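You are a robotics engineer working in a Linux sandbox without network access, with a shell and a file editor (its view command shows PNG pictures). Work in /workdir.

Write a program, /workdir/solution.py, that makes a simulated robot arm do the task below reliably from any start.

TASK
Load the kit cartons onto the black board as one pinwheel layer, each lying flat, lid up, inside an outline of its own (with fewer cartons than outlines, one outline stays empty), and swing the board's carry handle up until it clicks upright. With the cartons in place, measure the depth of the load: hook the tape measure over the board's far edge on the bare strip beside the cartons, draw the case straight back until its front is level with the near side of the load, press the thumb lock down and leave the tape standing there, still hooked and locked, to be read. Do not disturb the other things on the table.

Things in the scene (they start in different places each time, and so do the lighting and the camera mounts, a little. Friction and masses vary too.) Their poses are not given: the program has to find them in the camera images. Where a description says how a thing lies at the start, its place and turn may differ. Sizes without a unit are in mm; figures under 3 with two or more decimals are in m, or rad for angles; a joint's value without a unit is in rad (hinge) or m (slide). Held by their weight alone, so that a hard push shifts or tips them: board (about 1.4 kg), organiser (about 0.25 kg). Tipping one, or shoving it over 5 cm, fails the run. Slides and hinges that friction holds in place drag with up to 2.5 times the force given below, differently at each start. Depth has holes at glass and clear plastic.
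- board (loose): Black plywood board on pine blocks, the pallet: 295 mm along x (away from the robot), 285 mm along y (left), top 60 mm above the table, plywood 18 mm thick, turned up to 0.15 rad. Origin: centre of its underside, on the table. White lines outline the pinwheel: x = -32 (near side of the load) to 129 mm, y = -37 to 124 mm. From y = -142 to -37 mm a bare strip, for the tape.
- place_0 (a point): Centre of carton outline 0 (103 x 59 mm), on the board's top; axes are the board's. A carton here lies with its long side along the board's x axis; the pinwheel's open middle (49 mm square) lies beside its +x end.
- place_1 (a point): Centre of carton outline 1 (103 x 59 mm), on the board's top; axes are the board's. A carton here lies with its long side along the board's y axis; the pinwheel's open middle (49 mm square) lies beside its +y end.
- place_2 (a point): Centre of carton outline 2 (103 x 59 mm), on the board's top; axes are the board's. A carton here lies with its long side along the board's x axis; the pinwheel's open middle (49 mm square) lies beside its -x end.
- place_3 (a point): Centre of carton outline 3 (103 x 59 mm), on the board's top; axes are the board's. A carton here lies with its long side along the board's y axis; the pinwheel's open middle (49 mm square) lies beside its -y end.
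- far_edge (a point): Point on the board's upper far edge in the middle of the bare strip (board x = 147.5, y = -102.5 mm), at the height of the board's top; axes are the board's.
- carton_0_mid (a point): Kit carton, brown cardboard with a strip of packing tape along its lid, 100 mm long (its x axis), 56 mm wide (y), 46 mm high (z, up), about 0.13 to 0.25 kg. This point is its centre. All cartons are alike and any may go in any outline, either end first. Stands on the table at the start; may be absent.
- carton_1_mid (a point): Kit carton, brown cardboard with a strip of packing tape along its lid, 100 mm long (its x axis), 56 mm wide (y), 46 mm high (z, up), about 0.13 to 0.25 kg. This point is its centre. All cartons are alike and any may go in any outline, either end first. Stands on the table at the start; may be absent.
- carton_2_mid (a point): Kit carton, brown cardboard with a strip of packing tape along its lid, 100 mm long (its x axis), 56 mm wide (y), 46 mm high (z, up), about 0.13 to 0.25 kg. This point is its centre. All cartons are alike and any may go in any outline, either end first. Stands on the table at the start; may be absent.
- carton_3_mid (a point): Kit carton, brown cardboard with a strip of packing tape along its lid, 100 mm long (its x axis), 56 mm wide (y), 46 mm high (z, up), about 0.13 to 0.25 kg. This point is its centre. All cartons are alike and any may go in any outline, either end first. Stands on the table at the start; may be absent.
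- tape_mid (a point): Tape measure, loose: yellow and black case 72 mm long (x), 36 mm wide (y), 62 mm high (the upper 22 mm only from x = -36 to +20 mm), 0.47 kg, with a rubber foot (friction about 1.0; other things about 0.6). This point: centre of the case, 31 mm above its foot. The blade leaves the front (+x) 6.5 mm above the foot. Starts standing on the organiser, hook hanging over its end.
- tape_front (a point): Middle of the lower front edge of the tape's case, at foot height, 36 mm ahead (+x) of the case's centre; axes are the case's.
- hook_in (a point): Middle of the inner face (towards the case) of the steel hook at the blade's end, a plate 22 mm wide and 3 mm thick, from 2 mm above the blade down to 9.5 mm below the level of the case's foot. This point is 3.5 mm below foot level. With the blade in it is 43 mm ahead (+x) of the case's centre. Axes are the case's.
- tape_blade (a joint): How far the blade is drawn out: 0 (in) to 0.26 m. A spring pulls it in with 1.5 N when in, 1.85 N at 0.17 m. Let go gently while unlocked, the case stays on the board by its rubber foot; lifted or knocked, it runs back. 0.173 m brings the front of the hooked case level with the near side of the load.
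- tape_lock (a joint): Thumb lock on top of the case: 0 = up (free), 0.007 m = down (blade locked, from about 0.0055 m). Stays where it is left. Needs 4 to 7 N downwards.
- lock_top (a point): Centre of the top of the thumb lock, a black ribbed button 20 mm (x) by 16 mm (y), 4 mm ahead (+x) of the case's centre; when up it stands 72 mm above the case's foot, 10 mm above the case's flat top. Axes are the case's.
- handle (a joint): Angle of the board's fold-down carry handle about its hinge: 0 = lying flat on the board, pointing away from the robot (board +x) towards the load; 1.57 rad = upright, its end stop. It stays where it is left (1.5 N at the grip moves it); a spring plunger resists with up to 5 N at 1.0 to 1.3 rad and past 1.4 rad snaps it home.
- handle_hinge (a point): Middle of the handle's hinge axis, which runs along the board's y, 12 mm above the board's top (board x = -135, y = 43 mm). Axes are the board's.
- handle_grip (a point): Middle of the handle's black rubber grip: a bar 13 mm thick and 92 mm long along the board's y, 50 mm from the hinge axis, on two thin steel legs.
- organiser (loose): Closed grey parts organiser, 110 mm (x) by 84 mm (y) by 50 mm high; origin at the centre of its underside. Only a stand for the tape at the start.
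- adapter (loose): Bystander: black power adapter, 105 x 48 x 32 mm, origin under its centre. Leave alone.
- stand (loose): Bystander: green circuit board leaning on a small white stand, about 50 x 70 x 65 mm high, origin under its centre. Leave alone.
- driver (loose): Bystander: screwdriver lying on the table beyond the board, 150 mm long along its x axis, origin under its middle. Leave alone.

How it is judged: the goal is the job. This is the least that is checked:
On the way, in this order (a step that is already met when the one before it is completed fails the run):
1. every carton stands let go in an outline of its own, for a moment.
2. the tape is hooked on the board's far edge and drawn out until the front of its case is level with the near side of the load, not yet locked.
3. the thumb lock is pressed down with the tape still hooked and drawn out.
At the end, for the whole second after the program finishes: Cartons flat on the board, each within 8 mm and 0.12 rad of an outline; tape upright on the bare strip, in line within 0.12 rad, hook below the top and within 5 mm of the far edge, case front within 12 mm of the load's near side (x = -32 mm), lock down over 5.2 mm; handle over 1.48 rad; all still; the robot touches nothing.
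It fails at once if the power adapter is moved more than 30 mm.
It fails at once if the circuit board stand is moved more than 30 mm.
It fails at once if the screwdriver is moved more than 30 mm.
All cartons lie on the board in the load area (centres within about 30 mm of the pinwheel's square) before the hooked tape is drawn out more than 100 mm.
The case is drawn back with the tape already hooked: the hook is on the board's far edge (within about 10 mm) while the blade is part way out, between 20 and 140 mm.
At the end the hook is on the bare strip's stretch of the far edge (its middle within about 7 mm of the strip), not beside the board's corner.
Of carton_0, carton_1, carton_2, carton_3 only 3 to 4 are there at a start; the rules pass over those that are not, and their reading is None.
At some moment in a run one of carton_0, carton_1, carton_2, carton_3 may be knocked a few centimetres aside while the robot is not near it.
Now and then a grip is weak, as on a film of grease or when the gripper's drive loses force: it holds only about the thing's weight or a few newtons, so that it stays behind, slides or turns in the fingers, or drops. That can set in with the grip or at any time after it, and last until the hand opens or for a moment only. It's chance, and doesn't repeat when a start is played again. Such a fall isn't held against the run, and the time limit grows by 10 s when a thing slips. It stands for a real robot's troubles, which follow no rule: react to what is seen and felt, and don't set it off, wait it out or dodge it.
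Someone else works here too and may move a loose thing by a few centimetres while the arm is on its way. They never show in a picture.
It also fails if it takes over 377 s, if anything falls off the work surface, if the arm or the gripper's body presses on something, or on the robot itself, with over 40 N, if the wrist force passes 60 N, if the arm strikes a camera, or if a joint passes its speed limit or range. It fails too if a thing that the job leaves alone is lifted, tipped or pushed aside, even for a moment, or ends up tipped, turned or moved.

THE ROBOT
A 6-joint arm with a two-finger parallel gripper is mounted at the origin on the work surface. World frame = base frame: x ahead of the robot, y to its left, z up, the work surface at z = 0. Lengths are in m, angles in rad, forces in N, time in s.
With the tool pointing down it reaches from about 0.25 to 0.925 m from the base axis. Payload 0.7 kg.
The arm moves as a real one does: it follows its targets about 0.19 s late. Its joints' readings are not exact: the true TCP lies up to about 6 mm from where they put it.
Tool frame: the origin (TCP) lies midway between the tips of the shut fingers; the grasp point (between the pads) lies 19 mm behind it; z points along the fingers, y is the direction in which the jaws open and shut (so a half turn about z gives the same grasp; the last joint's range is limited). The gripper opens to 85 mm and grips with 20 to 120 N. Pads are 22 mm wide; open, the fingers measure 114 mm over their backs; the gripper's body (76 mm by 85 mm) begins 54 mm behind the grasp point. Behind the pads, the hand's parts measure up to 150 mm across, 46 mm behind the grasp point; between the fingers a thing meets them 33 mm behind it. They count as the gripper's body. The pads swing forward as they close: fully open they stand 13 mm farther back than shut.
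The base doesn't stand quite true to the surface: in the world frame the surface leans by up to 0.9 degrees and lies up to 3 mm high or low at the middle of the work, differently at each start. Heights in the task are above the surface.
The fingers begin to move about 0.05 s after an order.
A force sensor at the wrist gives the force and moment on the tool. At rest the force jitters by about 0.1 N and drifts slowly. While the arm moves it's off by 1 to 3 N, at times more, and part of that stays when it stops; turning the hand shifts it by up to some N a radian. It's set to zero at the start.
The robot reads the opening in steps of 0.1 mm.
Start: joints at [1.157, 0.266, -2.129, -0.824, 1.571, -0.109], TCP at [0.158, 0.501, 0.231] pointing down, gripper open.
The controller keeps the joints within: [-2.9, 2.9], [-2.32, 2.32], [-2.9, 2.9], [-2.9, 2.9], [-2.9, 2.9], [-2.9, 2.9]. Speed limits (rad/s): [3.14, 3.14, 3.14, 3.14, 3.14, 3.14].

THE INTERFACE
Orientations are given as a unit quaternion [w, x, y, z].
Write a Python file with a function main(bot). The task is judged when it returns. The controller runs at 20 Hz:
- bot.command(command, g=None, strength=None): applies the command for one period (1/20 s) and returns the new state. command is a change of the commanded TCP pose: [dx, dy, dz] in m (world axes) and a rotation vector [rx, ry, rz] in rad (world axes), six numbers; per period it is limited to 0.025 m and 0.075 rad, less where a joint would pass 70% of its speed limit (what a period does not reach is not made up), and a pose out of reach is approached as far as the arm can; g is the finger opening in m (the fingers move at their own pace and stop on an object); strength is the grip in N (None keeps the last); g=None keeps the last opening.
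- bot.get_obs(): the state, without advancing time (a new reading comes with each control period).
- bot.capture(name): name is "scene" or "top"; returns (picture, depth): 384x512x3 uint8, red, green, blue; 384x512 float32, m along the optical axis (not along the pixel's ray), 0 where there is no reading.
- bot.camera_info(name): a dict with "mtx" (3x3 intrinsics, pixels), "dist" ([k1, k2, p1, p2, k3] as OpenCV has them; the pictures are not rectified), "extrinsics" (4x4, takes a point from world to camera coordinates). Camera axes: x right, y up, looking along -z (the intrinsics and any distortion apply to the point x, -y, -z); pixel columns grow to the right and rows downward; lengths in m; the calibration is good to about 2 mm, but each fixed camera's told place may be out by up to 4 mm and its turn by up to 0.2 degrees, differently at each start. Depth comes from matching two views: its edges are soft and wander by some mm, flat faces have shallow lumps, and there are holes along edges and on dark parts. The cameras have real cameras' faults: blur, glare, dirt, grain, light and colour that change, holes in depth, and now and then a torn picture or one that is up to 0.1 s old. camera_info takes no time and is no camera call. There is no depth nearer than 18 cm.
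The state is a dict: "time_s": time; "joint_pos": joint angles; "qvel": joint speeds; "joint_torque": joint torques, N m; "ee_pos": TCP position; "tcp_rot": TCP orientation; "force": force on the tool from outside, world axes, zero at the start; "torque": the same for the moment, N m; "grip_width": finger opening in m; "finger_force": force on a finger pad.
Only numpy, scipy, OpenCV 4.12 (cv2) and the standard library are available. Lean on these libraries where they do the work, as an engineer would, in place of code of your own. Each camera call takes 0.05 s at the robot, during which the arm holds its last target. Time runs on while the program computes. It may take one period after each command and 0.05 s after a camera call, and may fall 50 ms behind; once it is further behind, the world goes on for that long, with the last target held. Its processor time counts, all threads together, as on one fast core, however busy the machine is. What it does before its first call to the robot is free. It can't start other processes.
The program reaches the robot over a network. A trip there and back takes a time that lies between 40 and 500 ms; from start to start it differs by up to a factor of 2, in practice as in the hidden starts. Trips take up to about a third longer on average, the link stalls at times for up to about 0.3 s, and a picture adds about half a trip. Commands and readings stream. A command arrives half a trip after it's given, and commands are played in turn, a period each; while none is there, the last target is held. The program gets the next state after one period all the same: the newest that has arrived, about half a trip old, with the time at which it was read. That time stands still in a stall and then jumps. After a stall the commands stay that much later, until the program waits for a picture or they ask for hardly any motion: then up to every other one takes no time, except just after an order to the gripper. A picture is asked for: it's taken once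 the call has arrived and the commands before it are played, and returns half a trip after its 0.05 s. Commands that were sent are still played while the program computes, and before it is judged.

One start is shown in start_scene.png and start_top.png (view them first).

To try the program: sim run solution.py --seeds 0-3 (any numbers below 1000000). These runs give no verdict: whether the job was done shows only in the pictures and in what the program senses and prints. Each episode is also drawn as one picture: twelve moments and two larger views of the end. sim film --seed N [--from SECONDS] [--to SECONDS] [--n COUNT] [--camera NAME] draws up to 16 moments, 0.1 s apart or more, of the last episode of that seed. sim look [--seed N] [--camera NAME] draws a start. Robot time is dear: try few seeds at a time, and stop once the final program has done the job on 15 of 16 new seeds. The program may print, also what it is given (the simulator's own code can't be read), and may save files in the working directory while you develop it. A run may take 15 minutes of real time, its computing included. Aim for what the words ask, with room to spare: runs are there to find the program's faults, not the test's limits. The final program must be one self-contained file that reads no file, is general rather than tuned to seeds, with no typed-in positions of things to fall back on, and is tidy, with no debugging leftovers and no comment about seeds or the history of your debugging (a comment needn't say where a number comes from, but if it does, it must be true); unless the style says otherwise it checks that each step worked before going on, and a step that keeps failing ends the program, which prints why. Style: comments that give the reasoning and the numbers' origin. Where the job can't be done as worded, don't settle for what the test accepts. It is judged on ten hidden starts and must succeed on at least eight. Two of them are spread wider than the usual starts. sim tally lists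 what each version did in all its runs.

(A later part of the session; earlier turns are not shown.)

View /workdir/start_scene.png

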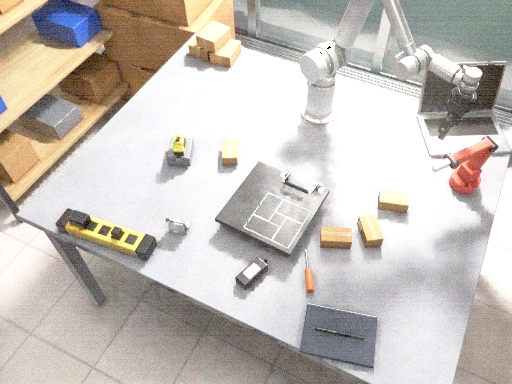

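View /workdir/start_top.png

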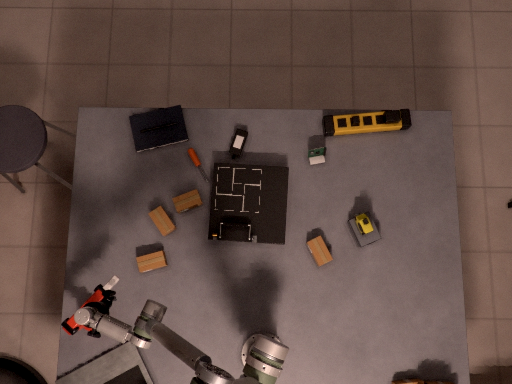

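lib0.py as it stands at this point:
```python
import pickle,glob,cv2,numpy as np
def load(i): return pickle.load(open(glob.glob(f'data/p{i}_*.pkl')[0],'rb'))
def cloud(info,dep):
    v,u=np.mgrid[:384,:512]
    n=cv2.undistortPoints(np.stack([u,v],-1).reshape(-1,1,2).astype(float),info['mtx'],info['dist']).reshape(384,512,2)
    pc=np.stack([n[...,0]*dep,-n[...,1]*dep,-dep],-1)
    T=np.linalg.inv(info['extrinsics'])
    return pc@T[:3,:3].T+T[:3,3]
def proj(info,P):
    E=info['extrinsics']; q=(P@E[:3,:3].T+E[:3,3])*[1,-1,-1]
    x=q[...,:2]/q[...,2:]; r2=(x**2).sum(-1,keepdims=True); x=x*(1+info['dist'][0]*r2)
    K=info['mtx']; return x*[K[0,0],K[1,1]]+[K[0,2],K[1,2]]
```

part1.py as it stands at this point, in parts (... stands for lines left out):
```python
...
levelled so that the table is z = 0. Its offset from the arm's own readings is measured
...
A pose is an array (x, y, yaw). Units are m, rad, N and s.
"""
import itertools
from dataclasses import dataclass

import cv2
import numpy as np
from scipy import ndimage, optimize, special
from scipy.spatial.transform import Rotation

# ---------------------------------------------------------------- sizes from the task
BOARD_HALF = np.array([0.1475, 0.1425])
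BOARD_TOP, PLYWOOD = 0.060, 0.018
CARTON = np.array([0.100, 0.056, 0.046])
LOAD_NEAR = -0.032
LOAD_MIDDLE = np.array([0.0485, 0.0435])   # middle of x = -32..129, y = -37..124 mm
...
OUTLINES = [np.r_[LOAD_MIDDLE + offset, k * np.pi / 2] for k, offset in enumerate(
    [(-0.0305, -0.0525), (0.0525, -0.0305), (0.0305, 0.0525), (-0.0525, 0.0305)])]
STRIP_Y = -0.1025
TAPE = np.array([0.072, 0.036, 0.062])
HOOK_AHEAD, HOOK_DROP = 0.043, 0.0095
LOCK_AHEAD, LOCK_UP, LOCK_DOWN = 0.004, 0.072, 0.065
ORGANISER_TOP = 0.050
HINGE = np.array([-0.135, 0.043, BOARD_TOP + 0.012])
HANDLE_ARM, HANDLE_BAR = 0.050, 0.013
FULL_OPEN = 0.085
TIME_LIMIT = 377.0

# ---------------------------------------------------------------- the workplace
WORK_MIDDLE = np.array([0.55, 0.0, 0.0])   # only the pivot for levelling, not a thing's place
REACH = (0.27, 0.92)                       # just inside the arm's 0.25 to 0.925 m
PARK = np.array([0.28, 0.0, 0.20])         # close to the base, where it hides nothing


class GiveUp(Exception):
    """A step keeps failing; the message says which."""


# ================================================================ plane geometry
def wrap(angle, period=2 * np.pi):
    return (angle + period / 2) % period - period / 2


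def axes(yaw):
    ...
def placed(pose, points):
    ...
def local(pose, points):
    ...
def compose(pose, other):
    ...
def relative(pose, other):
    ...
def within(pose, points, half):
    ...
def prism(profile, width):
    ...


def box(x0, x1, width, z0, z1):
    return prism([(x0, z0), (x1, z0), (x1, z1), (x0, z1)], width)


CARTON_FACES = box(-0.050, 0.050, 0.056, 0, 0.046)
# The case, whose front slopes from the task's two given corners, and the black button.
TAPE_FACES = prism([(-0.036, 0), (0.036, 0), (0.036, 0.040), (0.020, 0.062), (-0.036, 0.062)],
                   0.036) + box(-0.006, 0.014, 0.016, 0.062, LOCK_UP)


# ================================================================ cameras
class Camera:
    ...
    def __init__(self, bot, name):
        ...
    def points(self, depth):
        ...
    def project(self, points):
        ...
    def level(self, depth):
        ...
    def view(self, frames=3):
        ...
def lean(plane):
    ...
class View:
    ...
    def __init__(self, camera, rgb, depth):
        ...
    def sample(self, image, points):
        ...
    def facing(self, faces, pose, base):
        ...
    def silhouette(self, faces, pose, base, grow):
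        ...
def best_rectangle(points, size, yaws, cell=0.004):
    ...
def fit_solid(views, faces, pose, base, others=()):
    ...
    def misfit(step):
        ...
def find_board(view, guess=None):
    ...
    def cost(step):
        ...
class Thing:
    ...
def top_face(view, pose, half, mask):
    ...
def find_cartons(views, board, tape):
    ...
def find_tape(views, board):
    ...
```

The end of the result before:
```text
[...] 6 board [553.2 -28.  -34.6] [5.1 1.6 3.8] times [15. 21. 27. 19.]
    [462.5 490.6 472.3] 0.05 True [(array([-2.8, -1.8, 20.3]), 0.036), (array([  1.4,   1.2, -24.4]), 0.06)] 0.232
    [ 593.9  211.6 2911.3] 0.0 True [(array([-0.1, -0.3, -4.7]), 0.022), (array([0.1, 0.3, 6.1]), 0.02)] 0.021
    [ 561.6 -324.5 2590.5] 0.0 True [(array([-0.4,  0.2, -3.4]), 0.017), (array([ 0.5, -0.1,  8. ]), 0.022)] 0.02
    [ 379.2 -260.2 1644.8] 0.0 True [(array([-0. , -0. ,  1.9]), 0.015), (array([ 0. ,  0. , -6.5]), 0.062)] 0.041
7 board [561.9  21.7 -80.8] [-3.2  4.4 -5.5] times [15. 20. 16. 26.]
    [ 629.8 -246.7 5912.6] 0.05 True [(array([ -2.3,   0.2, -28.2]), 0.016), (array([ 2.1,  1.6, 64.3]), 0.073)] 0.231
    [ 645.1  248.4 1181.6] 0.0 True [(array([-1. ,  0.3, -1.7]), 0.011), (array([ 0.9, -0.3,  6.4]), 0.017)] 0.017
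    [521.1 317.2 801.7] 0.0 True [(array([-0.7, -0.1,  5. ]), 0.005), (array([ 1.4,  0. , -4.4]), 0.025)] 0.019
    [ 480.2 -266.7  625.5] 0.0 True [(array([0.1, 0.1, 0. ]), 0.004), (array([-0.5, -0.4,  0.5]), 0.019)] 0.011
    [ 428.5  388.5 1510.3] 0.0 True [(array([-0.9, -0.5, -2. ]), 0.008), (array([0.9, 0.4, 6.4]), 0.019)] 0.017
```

```bash
cd /workdir; cat > t2.py <<'E'
from part1 import *
from lib0 import load
class B:
    def __init__(s,d): s.d=d; s.k=0
    def camera_info(s,n): return s.d['info'][n]
    def capture(s,n): s.k+=1; return s.d[n][s.k%5]
np.set_printoptions(precision=1,suppress=True,linewidth=200)
S=[]
for i in range(8):
    b=B(load(i)); cams=[Camera(b,n) for n in('top','scene')]; V=[c.view(5) for c in cams]
    bd=find_board(V[0]); b2=find_board(V[1]); cams[1].pos[:2]+=bd[:2]-b2[:2]
    S.append((V,find_tape(V,bd)))
def faces(q):
    q=q*1e-3; return prism([(q[0],q[1]),(q[2],q[1]),(q[2],q[3]),(q[4],q[5]),(q[0],q[5])],q[6])+box(-.006,.014,.016,q[5],q[7])
q=np.array([-36,12,36,40,20,62,36,72.])
def cost(q):
    F=faces(q); r=[fit_solid(V,F,t.pose,t.base) for V,t in S]; return np.mean([x[1] for x in r]),r
c,r=cost(q)
for st in(3,3,2,1):
  for j in range(8):
    for s in(st,-st):
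        q2=q.copy(); q2[j]+=s; c2,r2=cost(q2)
        if c2<c:
            c,q=c2,q2
            for (V,t),x in zip(S,r2): t.pose=x[0]
            break
  print(c,q,flush=True)
F=faces(q); rows=[]
for V,t in S:
    print(t.pose*1e3,[(fit_solid([v],F,t.pose,t.base)[0]-t.pose)*1e3 for v in V])
    col=[]
    for v in V:
        u0,v0=v.camera.project(np.r_[t.pose[:2],.08]).astype(int)-20
        im=cv2.cvtColor(cv2.resize(np.clip(v.warm[v0:v0+40,u0:u0+40]*150+30,0,255).astype(np.uint8),None,fx=6,fy=6,interpolation=0),cv2.COLOR_GRAY2BGR)
        for p in v.facing(F,t.pose,t.base): cv2.polylines(im,[np.int32((p-[u0,v0]+.5)*6)],True,(0,0,255))
        col.append(im)
    rows.append(np.vstack(col))
cv2.imwrite('data/v.png',np.hstack(rows))
E
OMP_NUM_THREADS=1 python3 t2.py
```

View /workdir/data/v.png

```text
0.05878343244556148 [-36.   9.  36.  37.  17.  59.  36.  72.]
0.05352777688396032 [-36.   6.  36.  34.  14.  56.  36.  69.]
0.05290765725071277 [-36.   4.  36.  34.  14.  56.  36.  69.]
0.05247173129308628 [-36.   3.  36.  33.  15.  56.  36.  69.]
[ 522.2 -366.9 6090.7] [array([ -0.3,  -0.2, -22.6]), array([ 0.4,  0.6, 46.5])]
[596.5 247.6 674.4] [array([-0.1,  0.6, 15. ]), array([ 0.1, -0.5, -3.7])]
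[ 555.8 -189.7  294.3] [array([  0.2,   0.2, -20.4]), array([-0.5, -0.6, 29.4])]
[ 626.1 -189.   579.6] [array([ 0. ,  1.1, 19.6]), array([-2.1, -2.5,  0.4])]
[ 415.  -280.8   83.5] [array([ -0.6,   0.4, -14. ]), array([ 0.8, -1.1, 40.6])]
[ 522.9 -293.   233. ] [array([ -0.2,   0.6, -19.4]), array([ 0.5, -1.2, 39.1])]
[460.1 491.2 483.2] [array([ 0.1, -0.8, 16.3]), array([ -0.2,   1. , -22.5])]
[ 628.8 -247.9 5916.9] [array([ -0.2,   0.6, -33.5]), array([-0.3, -0.9, 41.2])]
```

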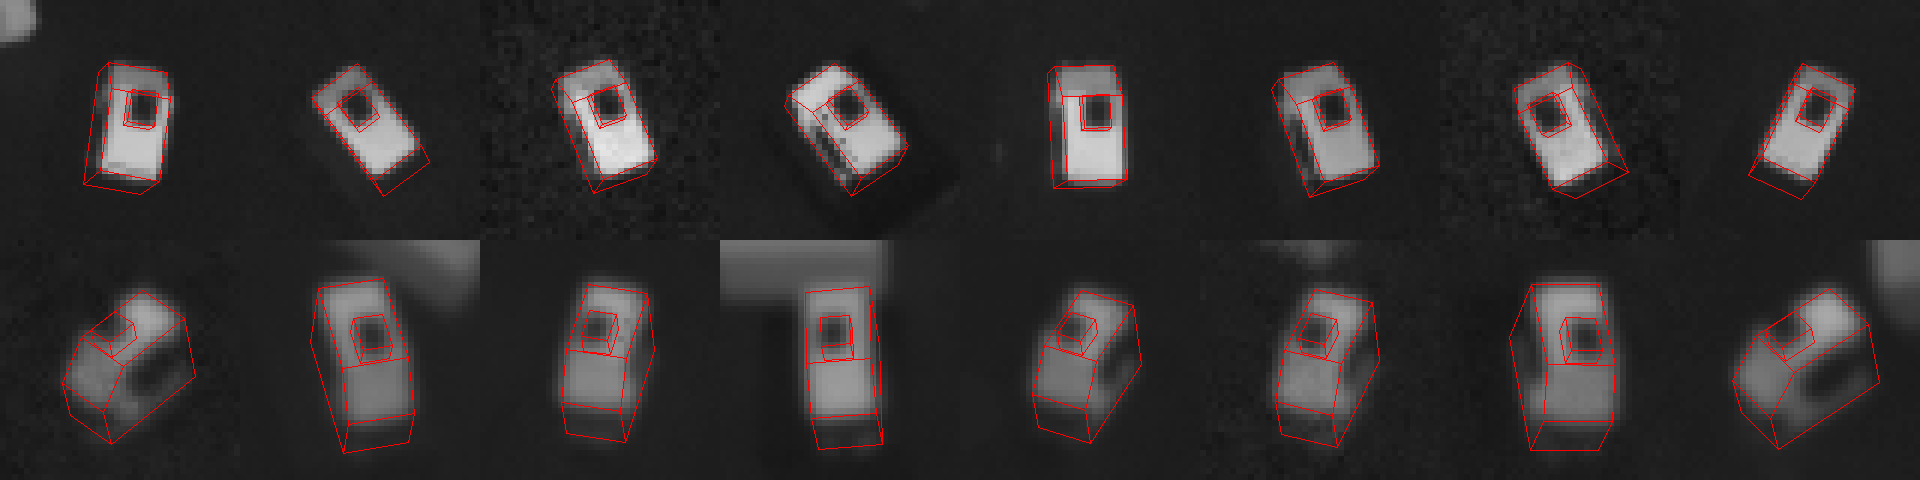

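```bash
cd /workdir; python3 - <<'E'
s=open('part1.py').read()
a=s.index('# The case, whose front'); b=s.index('\n\n\n# ====',a)
s=s[:a]+'''# The case and its button as the cameras see them. The profile was fitted to sample pictures;
# it is lower than the true case because the upper edges are rounded.
TAPE_FACES = prism([(-0.036, 0.003), (0.036, 0.003), (0.036, 0.033), (0.015, 0.056),
                    (-0.036, 0.056)], 0.036) + box(-0.006, 0.014, 0.016, 0.056, 0.069)'''+s[b:]
s=s.replace("from scipy import ndimage, optimize, special","from scipy import ndimage, optimize, spatial, special")
s=s.replace('''class GiveUp(Exception):
    """A step keeps failing; the message says which."""
''','''class Retry(Exception):
    """This attempt has failed; look again and carry on from what is seen."""


class GiveUp(Exception):
    """A step keeps failing; the message says which."""
''')
open('part1.py','w').write(s)
E
cat > part2.py <<'E'

def handle_angle(view, board):
    """The angle of the grip about the hinge, from the highest points over the grip's path."""
    p = local(board, view.xyz[view.read & view.work]) - HINGE
    p = p[(np.abs(p[:, 1]) < 0.035) & (np.hypot(p[:, 0], p[:, 2]) < HANDLE_ARM + 0.018)]
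    if len(p) < 50:
        return 0.0
    crest = np.median(p[np.argsort(p[:, 2])[-30:]], axis=0)     # the grip covers about 60 pixels
    return np.arctan2(max(crest[2] - HANDLE_BAR / 2, 0), crest[0])


def blade_end(view, tape):
    """Where the yellow blade ends (table frame), or None if it is not out."""
    ahead = np.arange(0.042, 0.30, 0.002)
    across = np.arange(-0.024, 0.0241, 0.002)
    grid = np.stack(np.meshgrid(ahead, across, tape.base + 0.0065, indexing="ij"), -1)[:, :, 0]
    warm = ndimage.uniform_filter1d(view.sample(view.warm, placed(tape.pose, grid)), 5, axis=1)
    lit = warm.max(1) > 0.15
    # The case may hide or shade the first 20 mm, and the printed scale leaves short gaps.
    lit = ndimage.binary_closing(np.r_[np.ones(20, bool), lit[10:]], np.ones(7))[10:]
    length = np.argmin(lit)
    if length <= 12:
        return None
    sideways = np.median(across[warm[max(length - 15, 10):length].argmax(1)])
    return placed(tape.pose, [ahead[length], sideways])


class Scene:
    """All that one look, with the arm parked, tells."""

    def __init__(self, views, board):
        top, self.oblique = views
        self.board = board
        self.tape = find_tape(views, board)
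        self.cartons = find_cartons(views, board, self.tape)
        self.handle = handle_angle(top, board)
        self.blade_end = None if self.tape is None else blade_end(top, self.tape)
        p = top.xyz[top.read & (top.height > 0.012) & (top.height < 0.30)]
        parked_arm = (p[:, 0] < PARK[0] + 0.11) & (np.abs(p[:, 1]) < 0.16)
        self.obstacles = p[~parked_arm & (p[:, 0] > 0.2)]

    def around(self, pose, without, half):
        """Obstacle points near a pose, in its frame, less those of the thing `without`."""
        p = self.obstacles[np.linalg.norm(self.obstacles[:, :2] - pose[:2], axis=1) < 0.12]
        own = within(without.pose, p, half + 0.007)          # depth edges are soft by about 7 mm
        return local(pose, p[~own | (p[:, 2] > without.base + 0.085)])

    def highest(self, start, end, without):
        """The top of the highest thing near the straight way from start to end."""
        p = self.obstacles[~within(without.pose, self.obstacles, [0.06, 0.04])]
        way = end[:2] - start[:2]
        share = np.clip((p[:, :2] - start[:2]) @ way / (way @ way + 1e-9), 0, 1)
        # 0.11: a carton held off centre reaches 0.085 from the hand, and things get moved.
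        near = np.linalg.norm(p[:, :2] - start[:2] - share[:, None] * way, axis=1) < 0.11
        return max(np.sort(np.r_[np.zeros(5), p[near, 2]])[-5], without.base)

    def changed(self, now, centre, radius, ceiling):
        """Whether the oblique camera sees other heights near `centre` than it did at the look.

        Whatever is above `ceiling` is taken for the hand and its load.
        """
        before = self.oblique
        near = np.zeros_like(now.read)
        for view in (before, now):
            near |= np.linalg.norm(view.xyz[..., :2] - centre[:2], axis=-1) < radius
        hand = cv2.dilate((np.maximum(now.height, before.height) > ceiling).astype(np.uint8),
                          np.ones((11, 11))) > 0
        differs = near & ~hand & now.read & before.read & (
            np.abs(now.height - before.height) > 0.018)
        # The opening removes the thin fringes that wandering depth edges leave.
        return ndimage.binary_opening(differs, np.ones((3, 3))).sum() > 20


def finger_room(points, along, opening, height):
    """The least sideways gap between the hand and `points`, which are in the held thing's frame.

    The hand grips `along` from the thing's centre with its TCP at `height`. Each row of
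    `parts` is half width, inner and outer distance from the axis, and lower end over the TCP.
    """
    parts = [(0.013, opening / 2, opening / 2 + 0.015, 0.004),      # pads
             (0.020, opening / 2, opening / 2 + 0.024, 0.048),      # links behind the pads
             (0.020, 0.0, 0.075, 0.060)]                            # knuckles, 150 mm across
    u, v = np.abs(points[:, 0] - along), np.abs(points[:, 1])
    gaps = np.full(len(points), 1.0)
    for half, inner, outer, lowest in parts:
        gap = np.maximum(u - half, np.maximum(inner - v, v - outer))
        gaps = np.where(points[:, 2] > height + lowest - 0.003, np.minimum(gaps, gap), gaps)
    return np.sort(np.r_[gaps, 1, 1, 1])[2]                          # two stray points are noise


# ================================================================ the arm
class Arm:
    """Motion in the table frame. The hand points down; yaw is that of the pads' long way."""

    PERIOD = 0.05

    def __init__(self, bot):
        self.bot = bot
        self.obs = bot.get_obs()
        self.lean = Rotation.identity()
        self.offset = np.zeros(3)
        self.resync()
        x_axis = self.rot.apply([1, 0, 0])
        self.yaw = np.arctan2(x_axis[1], x_axis[0])

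    def resync(self):
        """Commands are increments, so take the target from the readings while at rest."""
        self.target = np.array(self.obs["ee_pos"], float)
        self.rot = self.read_rot()

    def read_rot(self):
        return Rotation.from_quat(np.roll(self.obs["tcp_rot"], -1))

    def to_table(self, point):
        return self.lean.inv().apply(point - self.offset - WORK_MIDDLE) + WORK_MIDDLE

    @property
    def goal(self):
        return self.to_table(self.target)

    @property
    def position(self):
        return self.to_table(self.obs["ee_pos"])

    @property
    def width(self):
        return self.obs["grip_width"]

    def step(self, point, yaw):
        target = self.lean.apply(point - WORK_MIDDLE) + WORK_MIDDLE + self.offset
        rot = self.lean * Rotation.from_euler("xz", [np.pi, yaw])
        self.obs = self.bot.command(np.r_[target - self.target, (rot * self.rot.inv()).as_rotvec()])
        self.target, self.rot, self.yaw = target, rot, yaw

    def hold(self, periods=1, **gripper):
        for _ in range(periods):
            self.obs = self.bot.command(np.zeros(6), **gripper)

    def settle(self):
        """Wait until the readings show the arm at rest on its target; False if they never do."""
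        for _ in range(60):
            if (np.linalg.norm(self.obs["ee_pos"] - self.target) < 0.0012
                    and (self.read_rot() * self.rot.inv()).magnitude() < 0.006
                    and np.abs(self.obs["qvel"]).max() < 0.02):
                return True
            self.hold()
        return False

    def move(self, point, yaw=None, speed=0.35, wait=True):
        """A straight line with a smooth start and stop.

        0.35 m/s and 1.2 rad/s keep the joints under the controller's cap, so that no
        increment is cut short; if one is, the rest is made up afterwards.
        """
        point, yaw = np.array(point, float), self.yaw if yaw is None else yaw
        start, start_yaw = self.goal, self.yaw
        distance, turn = np.linalg.norm(point - start), abs(yaw - start_yaw)
        # The smoothstep peaks at 1.5 times its mean speed; the root holds it to 1.2 m/s2.
        seconds = max(1.5 * distance / speed, 1.5 * turn / 1.2, np.sqrt(5 * distance), 0.15)
        for t in np.linspace(0, 1, int(seconds / self.PERIOD) + 2)[1:]:
            share = t * t * (3 - 2 * t)
            self.step(start + share * (point - start), start_yaw + share * (yaw - start_yaw))
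        if wait and not self.settle():
            self.resync()
            x_axis = self.rot.apply([1, 0, 0])
            self.yaw += wrap(np.arctan2(x_axis[1], x_axis[0]) - self.yaw)
            raise Retry("the arm did not reach its target")

    def to_height(self, z, **options):
        self.move(np.r_[self.goal[:2], z], **options)

    def feel_down(self, z_end, force=4.0, baseline=None):
        """Lower the hand until it is pushed up with `force`. Returns that height, or None.

        The arm was measured at 10 N/mm, and its readings are late by an unknown time. So the
        target never leads the last reading by over 3.5 mm, which bounds the force at 35 N
        whatever the link does. Only the vertical force is used: the sideways readings shift
        by several newtons as the hand turns.
        """
        baseline = self.vertical_force() if baseline is None else baseline
        goal = self.goal
        for _ in range(600):
            z = self.position[2]
            if self.obs["force"][2] - baseline > force:
                self.step(np.r_[goal[:2], z], self.yaw)
                return z
            if z < z_end + 0.001:
                return None
            goal[2] = min(goal[2], max(z_end, goal[2] - 0.001, z - 0.0035))
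            self.step(goal, self.yaw)
        raise Retry("the hand stopped on its way down")

    def vertical_force(self):
        readings = []
        for _ in range(3):
            self.hold()
            readings.append(self.obs["force"][2])
        return np.mean(readings)

    def fingers(self, opening, strength=None):
        """Order an opening, and wait until the fingers are there or have stopped on something."""
        closing = opening < self.width
        self.hold(g=opening, strength=strength)
        widths = {}                                  # by reading time, as a stall repeats a reading
        for _ in range(60):
            self.hold()
            widths[self.obs["time_s"]] = self.width
            still = len(widths) > 4 and np.ptp(list(widths.values())[-4:]) < 0.0003
            if abs(self.width - opening) < 0.002 or (
                    closing and still and self.obs["finger_force"] > 5):
                return


def wrist_allows(point, yaw):
    """The last joint stands at about bearing - yaw - 0.15, and its limit is 2.9."""
    return abs(np.arctan2(point[1], point[0]) - yaw - 0.15) < 2.7


# ================================================================ the job
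@dataclass
class Transfer:
    """How a thing is moved. `start` and `end` are its poses, with yaws the wrist can take."""
    start: np.ndarray
    end: np.ndarray
    along: float           # grip point, from the thing's centre along the x axis of those poses
    opening: float
    height: float          # of the TCP over the thing's underside
    room: float = 0.0      # least gap to anything beside the fingers


class Job:
    def __init__(self, bot):
        self.arm = Arm(bot)
        self.cameras = [Camera(bot, "top"), Camera(bot, "scene")]
        self.scene = None
        self.offset_cov = np.eye(2) * 0.006 ** 2    # the stated camera and TCP errors together
        self.landing = None                         # the last transfer, until it has been seen
        self.carton_count = 0
        self.locked = False
        self.attempts = {}

    def say(self, text):
        print(f"{self.arm.obs['time_s']:6.1f} s  {text}")

    # ---------------------------------------------------------------- looking
    def park(self):
        arm = self.arm
        # 0.17 m clears the highest things: the upright handle and the tape on its stand.
        if arm.goal[2] < 0.17:
            arm.to_height(0.175, wait=False)
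        arm.move(PARK, np.clip(arm.yaw, -1.0, 1.0))
        arm.hold(3)
        arm.resync()

    def look(self):
        self.park()
        views = [camera.view() for camera in self.cameras]
        board = find_board(views[0])
        if self.scene is None:
            # The cameras' errors are independent: bring the oblique one into line with the top
            # one, and take the mean of the two as the first guess at the arm's frame.
            shift = board[:2] - find_board(views[1], find_board(views[1]))[:2]
            self.cameras[1].pos[:2] += shift
            views[1].xyz[..., :2] += shift
            plane = np.mean([camera.plane for camera in self.cameras], axis=0)
            self.arm.lean = lean(plane)
            self.arm.offset = np.r_[-shift / 2, plane[2] / 2]   # the table is within 3 mm of 0
        self.scene = Scene(views, board)
        self.learn_offset()

    def moved(self, centre, radius, ceiling):
        """A last glance before going down: has anything there been moved since the look?"""
        # A second picture keeps a torn one from raising an alarm.
        return all(self.scene.changed(self.cameras[1].view(1), centre, radius, ceiling)
                   for _ in range(2))

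    # ---------------------------------------------------------------- hand-eye calibration
    def touch_board(self):
        """Measure the height offset on the bare strip, where the lock will be pressed."""
        arm = self.arm
        spot = placed(self.scene.board, [LOAD_NEAR - TAPE[0] / 2, STRIP_Y + 0.01])
        arm.hold(g=0.0, strength=40)
        arm.move(np.r_[spot, 0.15], self.scene.board[2])
        if self.moved(self.scene.board, 0.22, 0.11):
            raise Retry("something at the board was moved")
        arm.to_height(BOARD_TOP + 0.016)             # over all the stated height errors together
        z = arm.feel_down(BOARD_TOP - 0.015)
        if z is None:
            raise Retry("the fingers did not meet the board")
        arm.offset[2] += z - BOARD_TOP
        self.say(f"touched the board {1000 * (z - BOARD_TOP):+.1f} mm from where it was seen")

    def learn_offset(self):
        """Kalman update of the sideways offset from where the last carton landed.

        If the offset is wrong by d, the hand is at -d at both ends. The jaws centre the carton,
        but along its length it keeps the error of the pick, turned with the hand. So it lands
        at (u_end u_start' - I) d, with u its long axis.
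        """
        transfer, self.landing = self.landing, None
        level = [c.pose for c in self.scene.cartons if c.level]
        if transfer is None or not level:
            return
        error = min((pose[:2] - transfer.end[:2] for pose in level), key=np.linalg.norm)
        frame = axes(transfer.end[2])
        model = np.outer(frame[:, 0], axes(transfer.start[2])[:, 0]) - np.eye(2)
        noise = frame @ np.diag([0.002 ** 2, 0.0007 ** 2]) @ frame.T
        inverse = np.linalg.inv(model @ self.offset_cov @ model.T + noise)
        if error @ inverse @ error < 16:             # beyond 4 sigma it has slipped or been knocked
            gain = self.offset_cov @ model.T @ inverse
            self.arm.offset[:2] += gain @ error
            self.offset_cov = (np.eye(2) - gain @ model) @ self.offset_cov
        self.offset_cov += np.eye(2) * 0.0005 ** 2   # the offset varies a little from place to place
        self.say(f"carton landed {np.round(1000 * error, 1)} mm from its aim; "
                 f"hand-eye offset now {np.round(1000 * self.arm.offset, 1)} mm")

    # ---------------------------------------------------------------- picking and placing
    def wrist_yaws(self, start, end):
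        """Both poses with the yaws of least wrist travel, and +1 or -1 if their x axis is reversed."""
        options = []
        for k, lap in itertools.product(range(-2, 3), (-1, 0, 1)):
            first = wrap(start[2]) + k * np.pi
            last = first + wrap(end[2] - start[2]) + lap * 2 * np.pi
            if wrist_allows(start, first) and wrist_allows(end, last):
                options.append((abs(first - self.arm.yaw) + abs(last - first), first, last, k))
        _, first, last, k = min(options)
        return np.r_[start[:2], first], np.r_[end[:2], last], (-1) ** (k % 2)

    def pick(self, thing, transfer, size, strength):
        arm = self.arm
        spot = placed(transfer.start, [transfer.along, 0])
        top = thing.base + size[2]
        hover = max(top + 0.07, 0.16)                # high enough for the camera to see under it
        arm.hold(g=transfer.opening)
        arm.move(np.r_[spot, hover], transfer.start[2])
        if self.moved(thing.pose, 0.11, hover - 0.02):
            raise Retry("something was moved while the arm was on its way")
        # The open fingertips stand up to 13 mm above the TCP, so this is still over the top.
        arm.to_height(top + (0.002 if thing.level else 0.03))
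        if arm.feel_down(thing.base + transfer.height) is not None:
            raise Retry("a finger came down on something")
        arm.settle()
        arm.fingers(0.0, strength)
        if abs(arm.width - size[1]) > 0.005:
            found = arm.width
            arm.fingers(transfer.opening)
            raise Retry(f"the fingers closed to {1000 * found:.0f} mm, not on the thing's width")

    def check_grip(self, size):
        if self.arm.width < size[1] - 0.006:
            raise Retry("it slipped out of the fingers")

    def carry(self, thing, transfer, size, aim, floor, below=0.0):
        """Take the held thing to over aim(), which is asked again if the board has been moved.

        It travels only 20 mm above what it passes, so that a fall is short. `below` is how far
        a part of it hangs under its underside.
        """
        arm = self.arm
        for _ in range(3):
            end = aim()
            transfer.end = np.r_[end[:2], transfer.end[2] + wrap(end[2] - transfer.end[2], np.pi)]
            spot = placed(transfer.end, [transfer.along, 0])
            underside = max(self.scene.highest(arm.goal, spot, thing), floor) + 0.02 + below
            z = underside + transfer.height
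            if arm.goal[2] < z:
                arm.to_height(z, speed=0.15)
            self.check_grip(size)
            arm.move(np.r_[spot, arm.goal[2]], transfer.end[2], speed=0.25)
            self.check_grip(size)
            if not self.moved(transfer.end, 0.20, underside - 0.01):
                return
            self.check_grip(size)
            self.say("something near the goal was moved; looking again")
            self.look()
        raise Retry("things near the goal keep moving")

    def lower(self, rest):
        """Lower the held thing until it stands. True if that was at the expected TCP height."""
        arm = self.arm
        baseline = arm.vertical_force()
        z = arm.feel_down(rest - 0.008, baseline=baseline)
        if z is not None and z > rest + 0.007:
            # It may have turned in the fingers: with the lightest grip, pressing rights it.
            self.say(f"touched down {1000 * (z - rest):.0f} mm early")
            arm.hold(6, strength=20)
            arm.feel_down(rest, force=12, baseline=baseline)
            return False
        return z is not None

    # ---------------------------------------------------------------- cartons
    def seats(self):
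        """For each carton near an outline: outline index -> (carton, distance, turn)."""
        seats = {}
        for k, outline in enumerate(OUTLINES):
            for carton in self.scene.cartons:
                error = relative(compose(self.scene.board, outline), carton.pose)
                distance, turn = np.hypot(*error[:2]), abs(wrap(error[2], np.pi))
                if carton.level and distance < 0.022 and turn < 0.5:
                    seats[k] = (carton, distance, turn)
        return seats

    def unseated(self):
        """The cartons that are not yet well in an outline."""
        # Half of the allowed 8 mm and 0.12 rad; three quarters once many tries are used up.
        share = 0.5 if self.attempts.get("load_carton", 0) < 8 else 0.75
        good = [carton for carton, distance, turn in self.seats().values()
                if distance < 0.008 * share and turn < 0.12 * share]
        return [c for c in self.scene.cartons if not any(c is g for g in good)]

    def blocked(self, pose, carton):
        """Whether another carton lies where this one would be put."""
        corners = 1000 * CARTON[:2] / 2 * np.array([(1, 1), (-1, 1), (-1, -1), (1, -1)])
        shapes = [np.float32(placed(p * [1000, 1000, 1], corners))
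                  for p in [pose] + [c.pose for c in self.scene.cartons if c is not carton]]
        return any(cv2.intersectConvexConvex(shapes[0], s)[0] > 40 for s in shapes[1:])   # mm2

    def free_spot(self, near):
        """The closest place on the table with room for a carton and the open hand."""
        spots = np.stack(np.meshgrid(np.arange(0.36, 0.7, 0.02), np.arange(-0.5, 0.5, 0.02)),
                         -1).reshape(-1, 2)
        room = spatial.cKDTree(self.scene.obstacles[:, :2]).query(spots)[0]
        score = np.minimum(room, 0.1) - 0.05 * np.linalg.norm(spots - near[:2], axis=1)
        return spots[np.where(np.abs(spots[:, 1]) > 0.2, score, -1).argmax()]

    def plan_carton(self, carton, end, floor):
        """The grip with most room for the fingers at both ends of the transfer.

        The inner finger of the last carton fits only in the pinwheel's open middle, 30 mm off
        the carton's centre. Otherwise a central grip is best, as the carton cannot tip in it.
        """
        half = CARTON[:2] / 2
        at_end = self.scene.around(end, carton, half)
        at_end = at_end[(np.abs(at_end[:, :2]) > half + 0.007).any(1)]
        uncalibrated = np.trace(self.offset_cov) > 0.005 ** 2
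        enough = 0.014 if uncalibrated else 0.009
        options = []
        for flip in (0, np.pi):
            start = carton.pose + [0, 0, flip]
            at_start = self.scene.around(start, carton, half)
            turn = abs(wrap(end[2] - start[2]))
            # Only a turn of a right angle or more shows the offset along the carton.
            turn_cost = -0.002 * turn if uncalibrated and carton.base == 0 else 0.0004 * turn
            for along, height in itertools.product((0, 0.012, -0.012, 0.026, -0.026, 0.031),
                                                   (0.012, 0.020)):
                end_room = finger_room(at_end, along, 0.068, floor + height)
                for opening in (0.070, 0.077, FULL_OPEN):
                    room = min((opening - CARTON[1]) / 2, end_room,
                               finger_room(at_start, along, opening, carton.base + height))
                    score = min(room, enough) - 0.06 * abs(along) - 0.15 * height - turn_cost
                    options.append((score + 0.01 * opening, start, along, opening, height, room))
        _, start, along, opening, height, room = max(options, key=lambda o: o[0])
        start, end, sign = self.wrist_yaws(start, end)
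        return Transfer(start, end, sign * along, opening, height, room)

    def choose_carton(self):
        """The next carton, its outline (None to set it aside on the table) and the transfer."""
        board, seats, todo = self.scene.board, self.seats(), self.unseated()
        on_board = [c for c in todo if within(board, c.pose[:2], BOARD_HALF + 0.03)]
        options = []
        for carton in on_board or todo:               # what lies on the board is in the way: first
            own = [k for k, seat in seats.items() if seat[0] is carton]
            # In the order 3, 2, 1, 0 each carton but the fourth has its inner side free.
            for k in own or [k for k in (3, 2, 1, 0) if k not in seats]:
                end = compose(board, OUTLINES[k])
                if not self.blocked(end, carton):
                    options.append((carton, k, self.plan_carton(carton, end, BOARD_TOP)))
                    break
        if on_board and not any(o[2].room > 0 for o in options):
            options += [(c, None, self.plan_carton(c, np.r_[self.free_spot(c.pose), c.pose[2]], 0))
                        for c in on_board]
        if not options:
            raise Retry("no outline is free")
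        # A carton that is not level may lie on another one, so it goes first.
        return max(options, key=lambda o: o[2].room + 0.01 * (not o[0].level))

    def load_carton(self):
        arm = self.arm
        carton, k, transfer = self.choose_carton()
        self.say(f"carton at {np.round(carton.pose, 3)} to outline {k}, gripped "
                 f"{1000 * transfer.along:.0f} mm off centre, {1000 * transfer.room:.0f} mm of room")
        floor = 0.0 if k is None else BOARD_TOP
        aside = transfer.end

        def aim(margin=0.004):
            """It comes down a little outward of its place, clear of both neighbours."""
            if k is None:
                return aside
            outward = np.sign(OUTLINES[k][:2] - LOAD_MIDDLE)
            return compose(self.scene.board, OUTLINES[k] + np.r_[margin * outward, 0])

        self.pick(carton, transfer, CARTON, 50)
        shift = relative(transfer.start, transfer.end)
        if carton.level and k is not None and np.hypot(*shift[:2]) < 0.012 and abs(shift[2]) < 0.3:
            stands, rest = True, arm.goal[2]           # a small correction needs no carrying
        else:
            self.carry(carton, transfer, CARTON, aim, floor)
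            stands = self.lower(floor + transfer.height)
            rest = arm.position[2]
        if stands:
            transfer.end[:2] = aim(0)[:2]
            arm.to_height(rest + 0.002, wait=False)
            arm.move(np.r_[placed(transfer.end, [transfer.along, 0]), rest + 0.002],
                     transfer.end[2], speed=0.03, wait=False)
            arm.to_height(rest + 0.0003)
            if carton.level and k is not None:
                self.landing = transfer
        arm.fingers(0.070)

    # ---------------------------------------------------------------- handle
    def raise_handle(self):
        """Pinch the grip to lift it off the board, then push it home with the far finger.

        It cannot be pushed from flat, where a push points at the hinge. Letting go of the
        pinch before the plunger (1.0 rad) leaves it free to turn on the pad and to snap home.
        """
        arm, board = self.arm, self.scene.board

        def tcp(angle, back=0.0):
            """The bar lies 9 mm up the pads, which keeps the tips 3 mm off the board."""
            return placed(board, HINGE + [HANDLE_ARM * np.cos(angle) - back, 0,
                                          HANDLE_ARM * np.sin(angle) - 0.009])

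        def swing(first, last, back):
            for angle in np.linspace(first, last, int(abs(last - first) / 0.025) + 2):   # 25 mm/s
                arm.step(tcp(angle, back), arm.yaw)
            arm.settle()

        start = self.scene.handle if self.scene.handle > 0.15 else 0.0
        cage = 0.034
        slack = (cage - HANDLE_BAR) / 2
        arm.hold(g=cage)
        arm.move(np.r_[tcp(start)[:2], 0.17], board[2] + np.copysign(np.pi / 2, arm.yaw))
        if self.moved(board, 0.22, 0.15):
            raise Retry("something at the board was moved")
        arm.to_height(tcp(start)[2] + 0.022)
        touched = arm.feel_down(tcp(start)[2])
        if touched is not None and touched > tcp(start)[2] + 0.004:
            raise Retry("a finger came down on the handle")
        if start < 0.85:
            arm.fingers(0.0, 20)
            swing(start, 0.85, 0)
            held = abs(arm.width - HANDLE_BAR) < 0.005
            arm.fingers(cage, 60)
            if not held:
                raise Retry("the handle slipped out of the fingers")
            start = 0.85
        arm.move(tcp(start, slack), speed=0.03)
        swing(start, 1.53, slack)                    # 6 mm past the snap, 2 mm short of the stop
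        arm.move(tcp(np.pi / 2), speed=0.05)

    # ---------------------------------------------------------------- tape
    def tape_hooked(self):
        """Whether the tape stands in line on the strip with its hook over the far edge."""
        scene = self.scene
        x, y, yaw = relative(scene.board, scene.tape.pose)
        if not (scene.tape.level and scene.tape.base == BOARD_TOP
                and abs(y - STRIP_Y) < 0.025 and abs(yaw) < 0.3):
            return False
        if x + HOOK_AHEAD > BOARD_HALF[0] - 0.028:     # too little blade out to be seen
            return x + HOOK_AHEAD > BOARD_HALF[0] - 0.001
        if scene.blade_end is None:
            return False
        end = local(scene.board, scene.blade_end)
        return abs(end[0] - BOARD_HALF[0]) < 0.012 and abs(end[1] - STRIP_Y) < 0.03

    def tape_error(self):
        """The case's front from the load's near side, and its turn from the board's x axis."""
        scene = self.scene
        case = relative(scene.board, scene.tape.pose)
        line = case[2]
        if scene.blade_end is not None:               # the long blade shows the turn best
            dx, dy = local(scene.board, scene.blade_end) - case[:2]
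            line = np.arctan2(dy, dx)
        return case[0] + TAPE[0] / 2 - LOAD_NEAR, line

    def tape_drawn(self, share):
        front, turn = self.tape_error()
        return abs(front) < 0.012 * share and abs(turn) < 0.12 * share

    def grip_tape(self, end):
        """Grip the case at its middle. At 28 mm the lock stays 8 mm under the hand's palm."""
        tape = self.scene.tape
        start, end, _ = self.wrist_yaws(tape.pose, end)
        room = finger_room(self.scene.around(start, tape, TAPE[:2] / 2), 0, 0.062, tape.base + 0.028)
        transfer = Transfer(start, end, 0.0, 0.062 if room > 0.003 else 0.05, 0.028)
        self.pick(tape, transfer, TAPE + [0, 0, LOCK_UP - TAPE[2]], 80)
        return transfer

    def hook_tape(self):
        """Stand the tape on the strip with its hook 10 mm beyond the far edge, and let go.

        Letting go levels it on the board. That matters: drawn out with the nose only 0.04 rad
        up, the hook would rise off the edge.
        """
        tape = self.scene.tape
        if not tape.level:
            raise Retry("the tape is not standing on its foot")

        def aim():
            return compose(self.scene.board, [BOARD_HALF[0] + 0.010 - HOOK_AHEAD, STRIP_Y, 0])

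        self.say(f"tape at {np.round(tape.pose, 3)} to the far edge")
        self.locked = False
        transfer = self.grip_tape(aim())
        self.carry(tape, transfer, TAPE, aim, BOARD_TOP, below=HOOK_DROP)
        self.lower(BOARD_TOP + transfer.height)
        self.arm.settle()
        self.arm.fingers(0.062)

    def draw_tape(self):
        """Draw the case back 2 mm above the board: its foot cannot drag the board along, and
        the hook still reaches 7.5 mm down the edge."""
        arm = self.arm
        transfer = self.grip_tape(compose(self.scene.board, [LOAD_NEAR - TAPE[0] / 2, STRIP_Y, 0]))
        rest = BOARD_TOP + transfer.height
        baseline = arm.vertical_force()
        arm.to_height(rest + 0.002)
        arm.move(np.r_[transfer.end[:2], rest + 0.002], transfer.end[2], speed=0.06)
        self.check_grip(TAPE)
        arm.feel_down(rest - 0.003, force=0.0, baseline=baseline)   # until its weight is taken
        arm.settle()
        arm.fingers(0.062)

    def press_lock(self):
        """Press with the shut fingertips; the button's travel and final height are the check."""
        arm, scene = self.arm, self.scene
        button = placed(scene.tape.pose, [LOCK_AHEAD, 0])
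        arm.hold(g=0.0, strength=60)
        arm.move(np.r_[button, 0.19], scene.board[2])
        if self.moved(button, 0.15, 0.17):
            raise Retry("something near the tape was moved")
        arm.to_height(BOARD_TOP + LOCK_UP + 0.007)
        baseline = arm.vertical_force()
        # 21 N is more than the 7 N that the lock needs, times 2.5 for its friction.
        z = arm.feel_down(BOARD_TOP + TAPE[2] - 0.003, force=21, baseline=baseline)
        if z is None:
            raise Retry("the fingers met nothing where the lock should be")
        # Down it stands at 65 mm, locking from 66.5; the case beside it would be met at 62.
        self.say(f"lock pressed to {1000 * (z - BOARD_TOP):.1f} mm over the board")
        self.locked = abs(z - BOARD_TOP - LOCK_DOWN) < 0.0015

    # ---------------------------------------------------------------- the loop
    def look_again(self):
        raise Retry(f"{len(self.scene.cartons)} of {self.carton_count} cartons are seen, and the "
                    f"tape is {'not ' if self.scene.tape is None else ''}seen")

    def next_step(self):
        """The first thing still to do and the number of tries it gets, or None when done."""
        scene = self.scene
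        self.carton_count = min(max(self.carton_count, len(scene.cartons), 3), 4)
        if self.unseated():
            return self.load_carton, 14
        if len(scene.cartons) < self.carton_count or scene.tape is None:
            return self.look_again, 4
        if scene.handle < 1.4:                        # past 1.4 rad it has snapped home
            return self.raise_handle, 4
        if not self.tape_hooked():
            return self.hook_tape, 5
        # Aim for half the tolerance, but do not disturb a locked tape for less than most of it.
        if not self.tape_drawn(0.85 if self.locked else 0.5):
            return self.draw_tape, 5
        if not self.locked:
            return self.press_lock, 4
        return None

    def attempt(self, step, tries):
        """Run one step. False if it broke off."""
        name = step.__name__
        self.attempts[name] = self.attempts.get(name, 0) + 1
        if self.attempts[name] > tries:
            raise GiveUp(f"{name} has not worked in {tries} tries")
        if self.arm.obs["time_s"] > TIME_LIMIT - 15:
            raise GiveUp(f"no time is left for {name}")
        try:
            step()
            return True
        except Retry as reason:
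            self.say(f"{name} broke off: {reason}")
            return False

    def run(self):
        self.look()
        while not self.attempt(self.touch_board, 4):
            self.look()
        self.arm.to_height(0.17, wait=False)
        while (step := self.next_step()) is not None:
            self.attempt(*step)
            self.look()
        front, turn = self.tape_error()
        errors = ", ".join(f"{1000 * d:.1f} mm / {t:.3f} rad" for _, d, t in self.seats().values())
        self.say(f"done: cartons off by {errors}; handle at {self.scene.handle:.2f} rad; "
                 f"tape front off by {1000 * front:+.1f} mm, turned {turn:+.3f} rad, locked")


def main(bot):
    job = Job(bot)
    try:
        job.run()
    except (GiveUp, Retry) as reason:
        job.say(f"stopped: {reason}")
E
cat > devtail.py <<'E'


import pickle, os, time as _t
_main=main
class Rec:
    def __init__(s,b): s.b=b; s.log=[]; s.pics=[]
    def command(s,c,g=None,strength=None):
        o=s.b.command(c,g=g,strength=strength); s.log.append((np.array(c),g,o)); return o
    def get_obs(s): return s.b.get_obs()
    def camera_info(s,n): return s.b.camera_info(n)
    def capture(s,n):
        r=s.b.capture(n); s.pics.append((n,s.log[-1][2]['time_s'],r[0],r[1].astype(np.float32))); return r
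_ns=Job.next_step
def _dbg(self):
    r=_ns(self); sc=self.scene
    self.say('   -> %s seats %s n=%d lvl=%s handle %.2f board %s tape %s %s blade %s'%(r and r[0].__name__,{k:(round(float(1e3*v[1]),1),round(float(v[2]),3)) for k,v in self.seats().items()},len(sc.cartons),''.join('TF'[not c.level] for c in sc.cartons),sc.handle,sc.board.round(4),sc.tape and relative(sc.board,sc.tape.pose).round(4),sc.tape and sc.tape.level,None if sc.blade_end is None else local(sc.board,sc.blade_end).round(4)))
    return r
Job.next_step=_dbg
def main(bot):
    r=Rec(bot); tag='%d'%(abs(bot.camera_info('top')['extrinsics'][0][3])*1e6%1e5); print('tag',tag)
    try: _main(r)
    finally: pickle.dump({'log':r.log,'pics':r.pics,'info':{c:bot.camera_info(c) for c in('top','scene')}},open('data/r%s.pkl'%tag,'wb'))
E
cat > mk.sh <<'E'
cat part1.py part2.py > solution.py; cat solution.py devtail.py > dev.py
E
sh mk.sh; time sim run dev.py --seeds 0-1; df -h . | tail -1
```

```text
seed 0: ran (143.29 s, 2.44 s of it while the program computed)
  peaks (forces smoothed over 0.04 s; joint_speed as a share of its limit): {'wrist_N': 33.79, 'joint_speed': 0.46}; upsets: ['carton_0 knocked at 52.8 s']
  printed:
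    tag 25947
      11.5 s  touched the board -1.0 mm from where it was seen
      12.2 s     -> load_carton seats {} n=3 lvl=TTT handle 0.26 board [ 0.5753 -0.0261 -0.1479] tape [-0.0023 -0.3449 -0.0466] True blade None
      12.2 s  carton at [ 0.638 -0.285  0.162] to outline 3, gripped 0 mm off centre, 15 mm of room
      32.9 s  touched down 7 mm early
      36.4 s     -> load_carton seats {3: (12.8, 0.021)} n=3 lvl=TTT handle 0.32 board [ 0.5774 -0.0257 -0.1487] tape [-0.004  -0.3456 -0.046 ] True blade None
      36.4 s  carton at [0.579 0.059 1.443] to outline 3, gripped 0 mm off centre, 15 mm of room
      60.1 s  carton landed [-2.4 -0.2] mm from its aim; hand-eye offset now [-1.4  0.6  3. ] mm
      60.1 s     -> load_carton seats {3: (2.3, 0.01)} n=3 lvl=TTT handle 0.29 board [ 0.5773 -0.0259 -0.1489] tape [-0.0039 -0.3455 -0.0475] True blade None
      60.1 s  carton at [0.487 0.369 2.892] to outline 2, gripped 0 mm off centre, 15 mm of room
      92.5 s  carton landed [-87.   -9.3] mm from its aim; hand-eye offset now [-1.4  0.6  3. ] mm
      92.5 s     -> load_carton seats {3: (1.7, 0.01)} n=3 lvl=TFT handle 0.25 board [ 0.5774 -0.0259 -0.1485] tape [-0.0042 -0.3454 -0.0433] True blade None
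      92.5 s  carton at [0.667 0.057 3.08 ] to outline 2, gripped 0 mm off centre, 5 mm of room
     122.1 s     -> load_carton seats {2: (6.6, 0.072), 3: (2.2, 0.014)} n=3 lvl=TTT handle 0.26 board [ 0.5773 -0.0259 -0.1484] tape [-0.004  -0.3455 -0.0516] True blade None
     122.1 s  carton at [0.667 0.063 2.922] to outline 2, gripped 0 mm off centre, 15 mm of room
     136.4 s  load_carton broke off: the arm did not reach its target
     141.8 s  stopped: the arm did not reach its target
seed 1: ran (53.33 s, 1.03 s of it while the program computed)
  peaks (forces smoothed over 0.04 s; joint_speed as a share of its limit): {'wrist_N': 29.8, 'joint_speed': 0.42}; upsets: ['carton_2 knocked at 44.1 s']
  printed:
    tag 49980
      10.1 s  touched the board +0.7 mm from where it was seen
      10.9 s     -> load_carton seats {} n=4 lvl=TTTT handle 0.07 board [0.5494 0.0691 0.1364] tape [ 0.0409 -0.266   0.4432] True blade None
      10.9 s  carton at [0.595 0.31  3.065] to outline 3, gripped -12 mm off centre, 15 mm of room
      23.3 s  something near the goal was moved; looking again
      46.9 s  load_carton broke off: the arm did not reach its target
      51.9 s  stopped: the arm did not reach its target
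seed 0 drawn, picture: /workdir/pics/film_11_0.png
seed 1 drawn, picture: /workdir/pics/film_11_1.png
2 run
/dev/vda        252G  2.0G   80G   3% /

real	2m3.166s
user	0m0.023s
sys	0m0.008s
```

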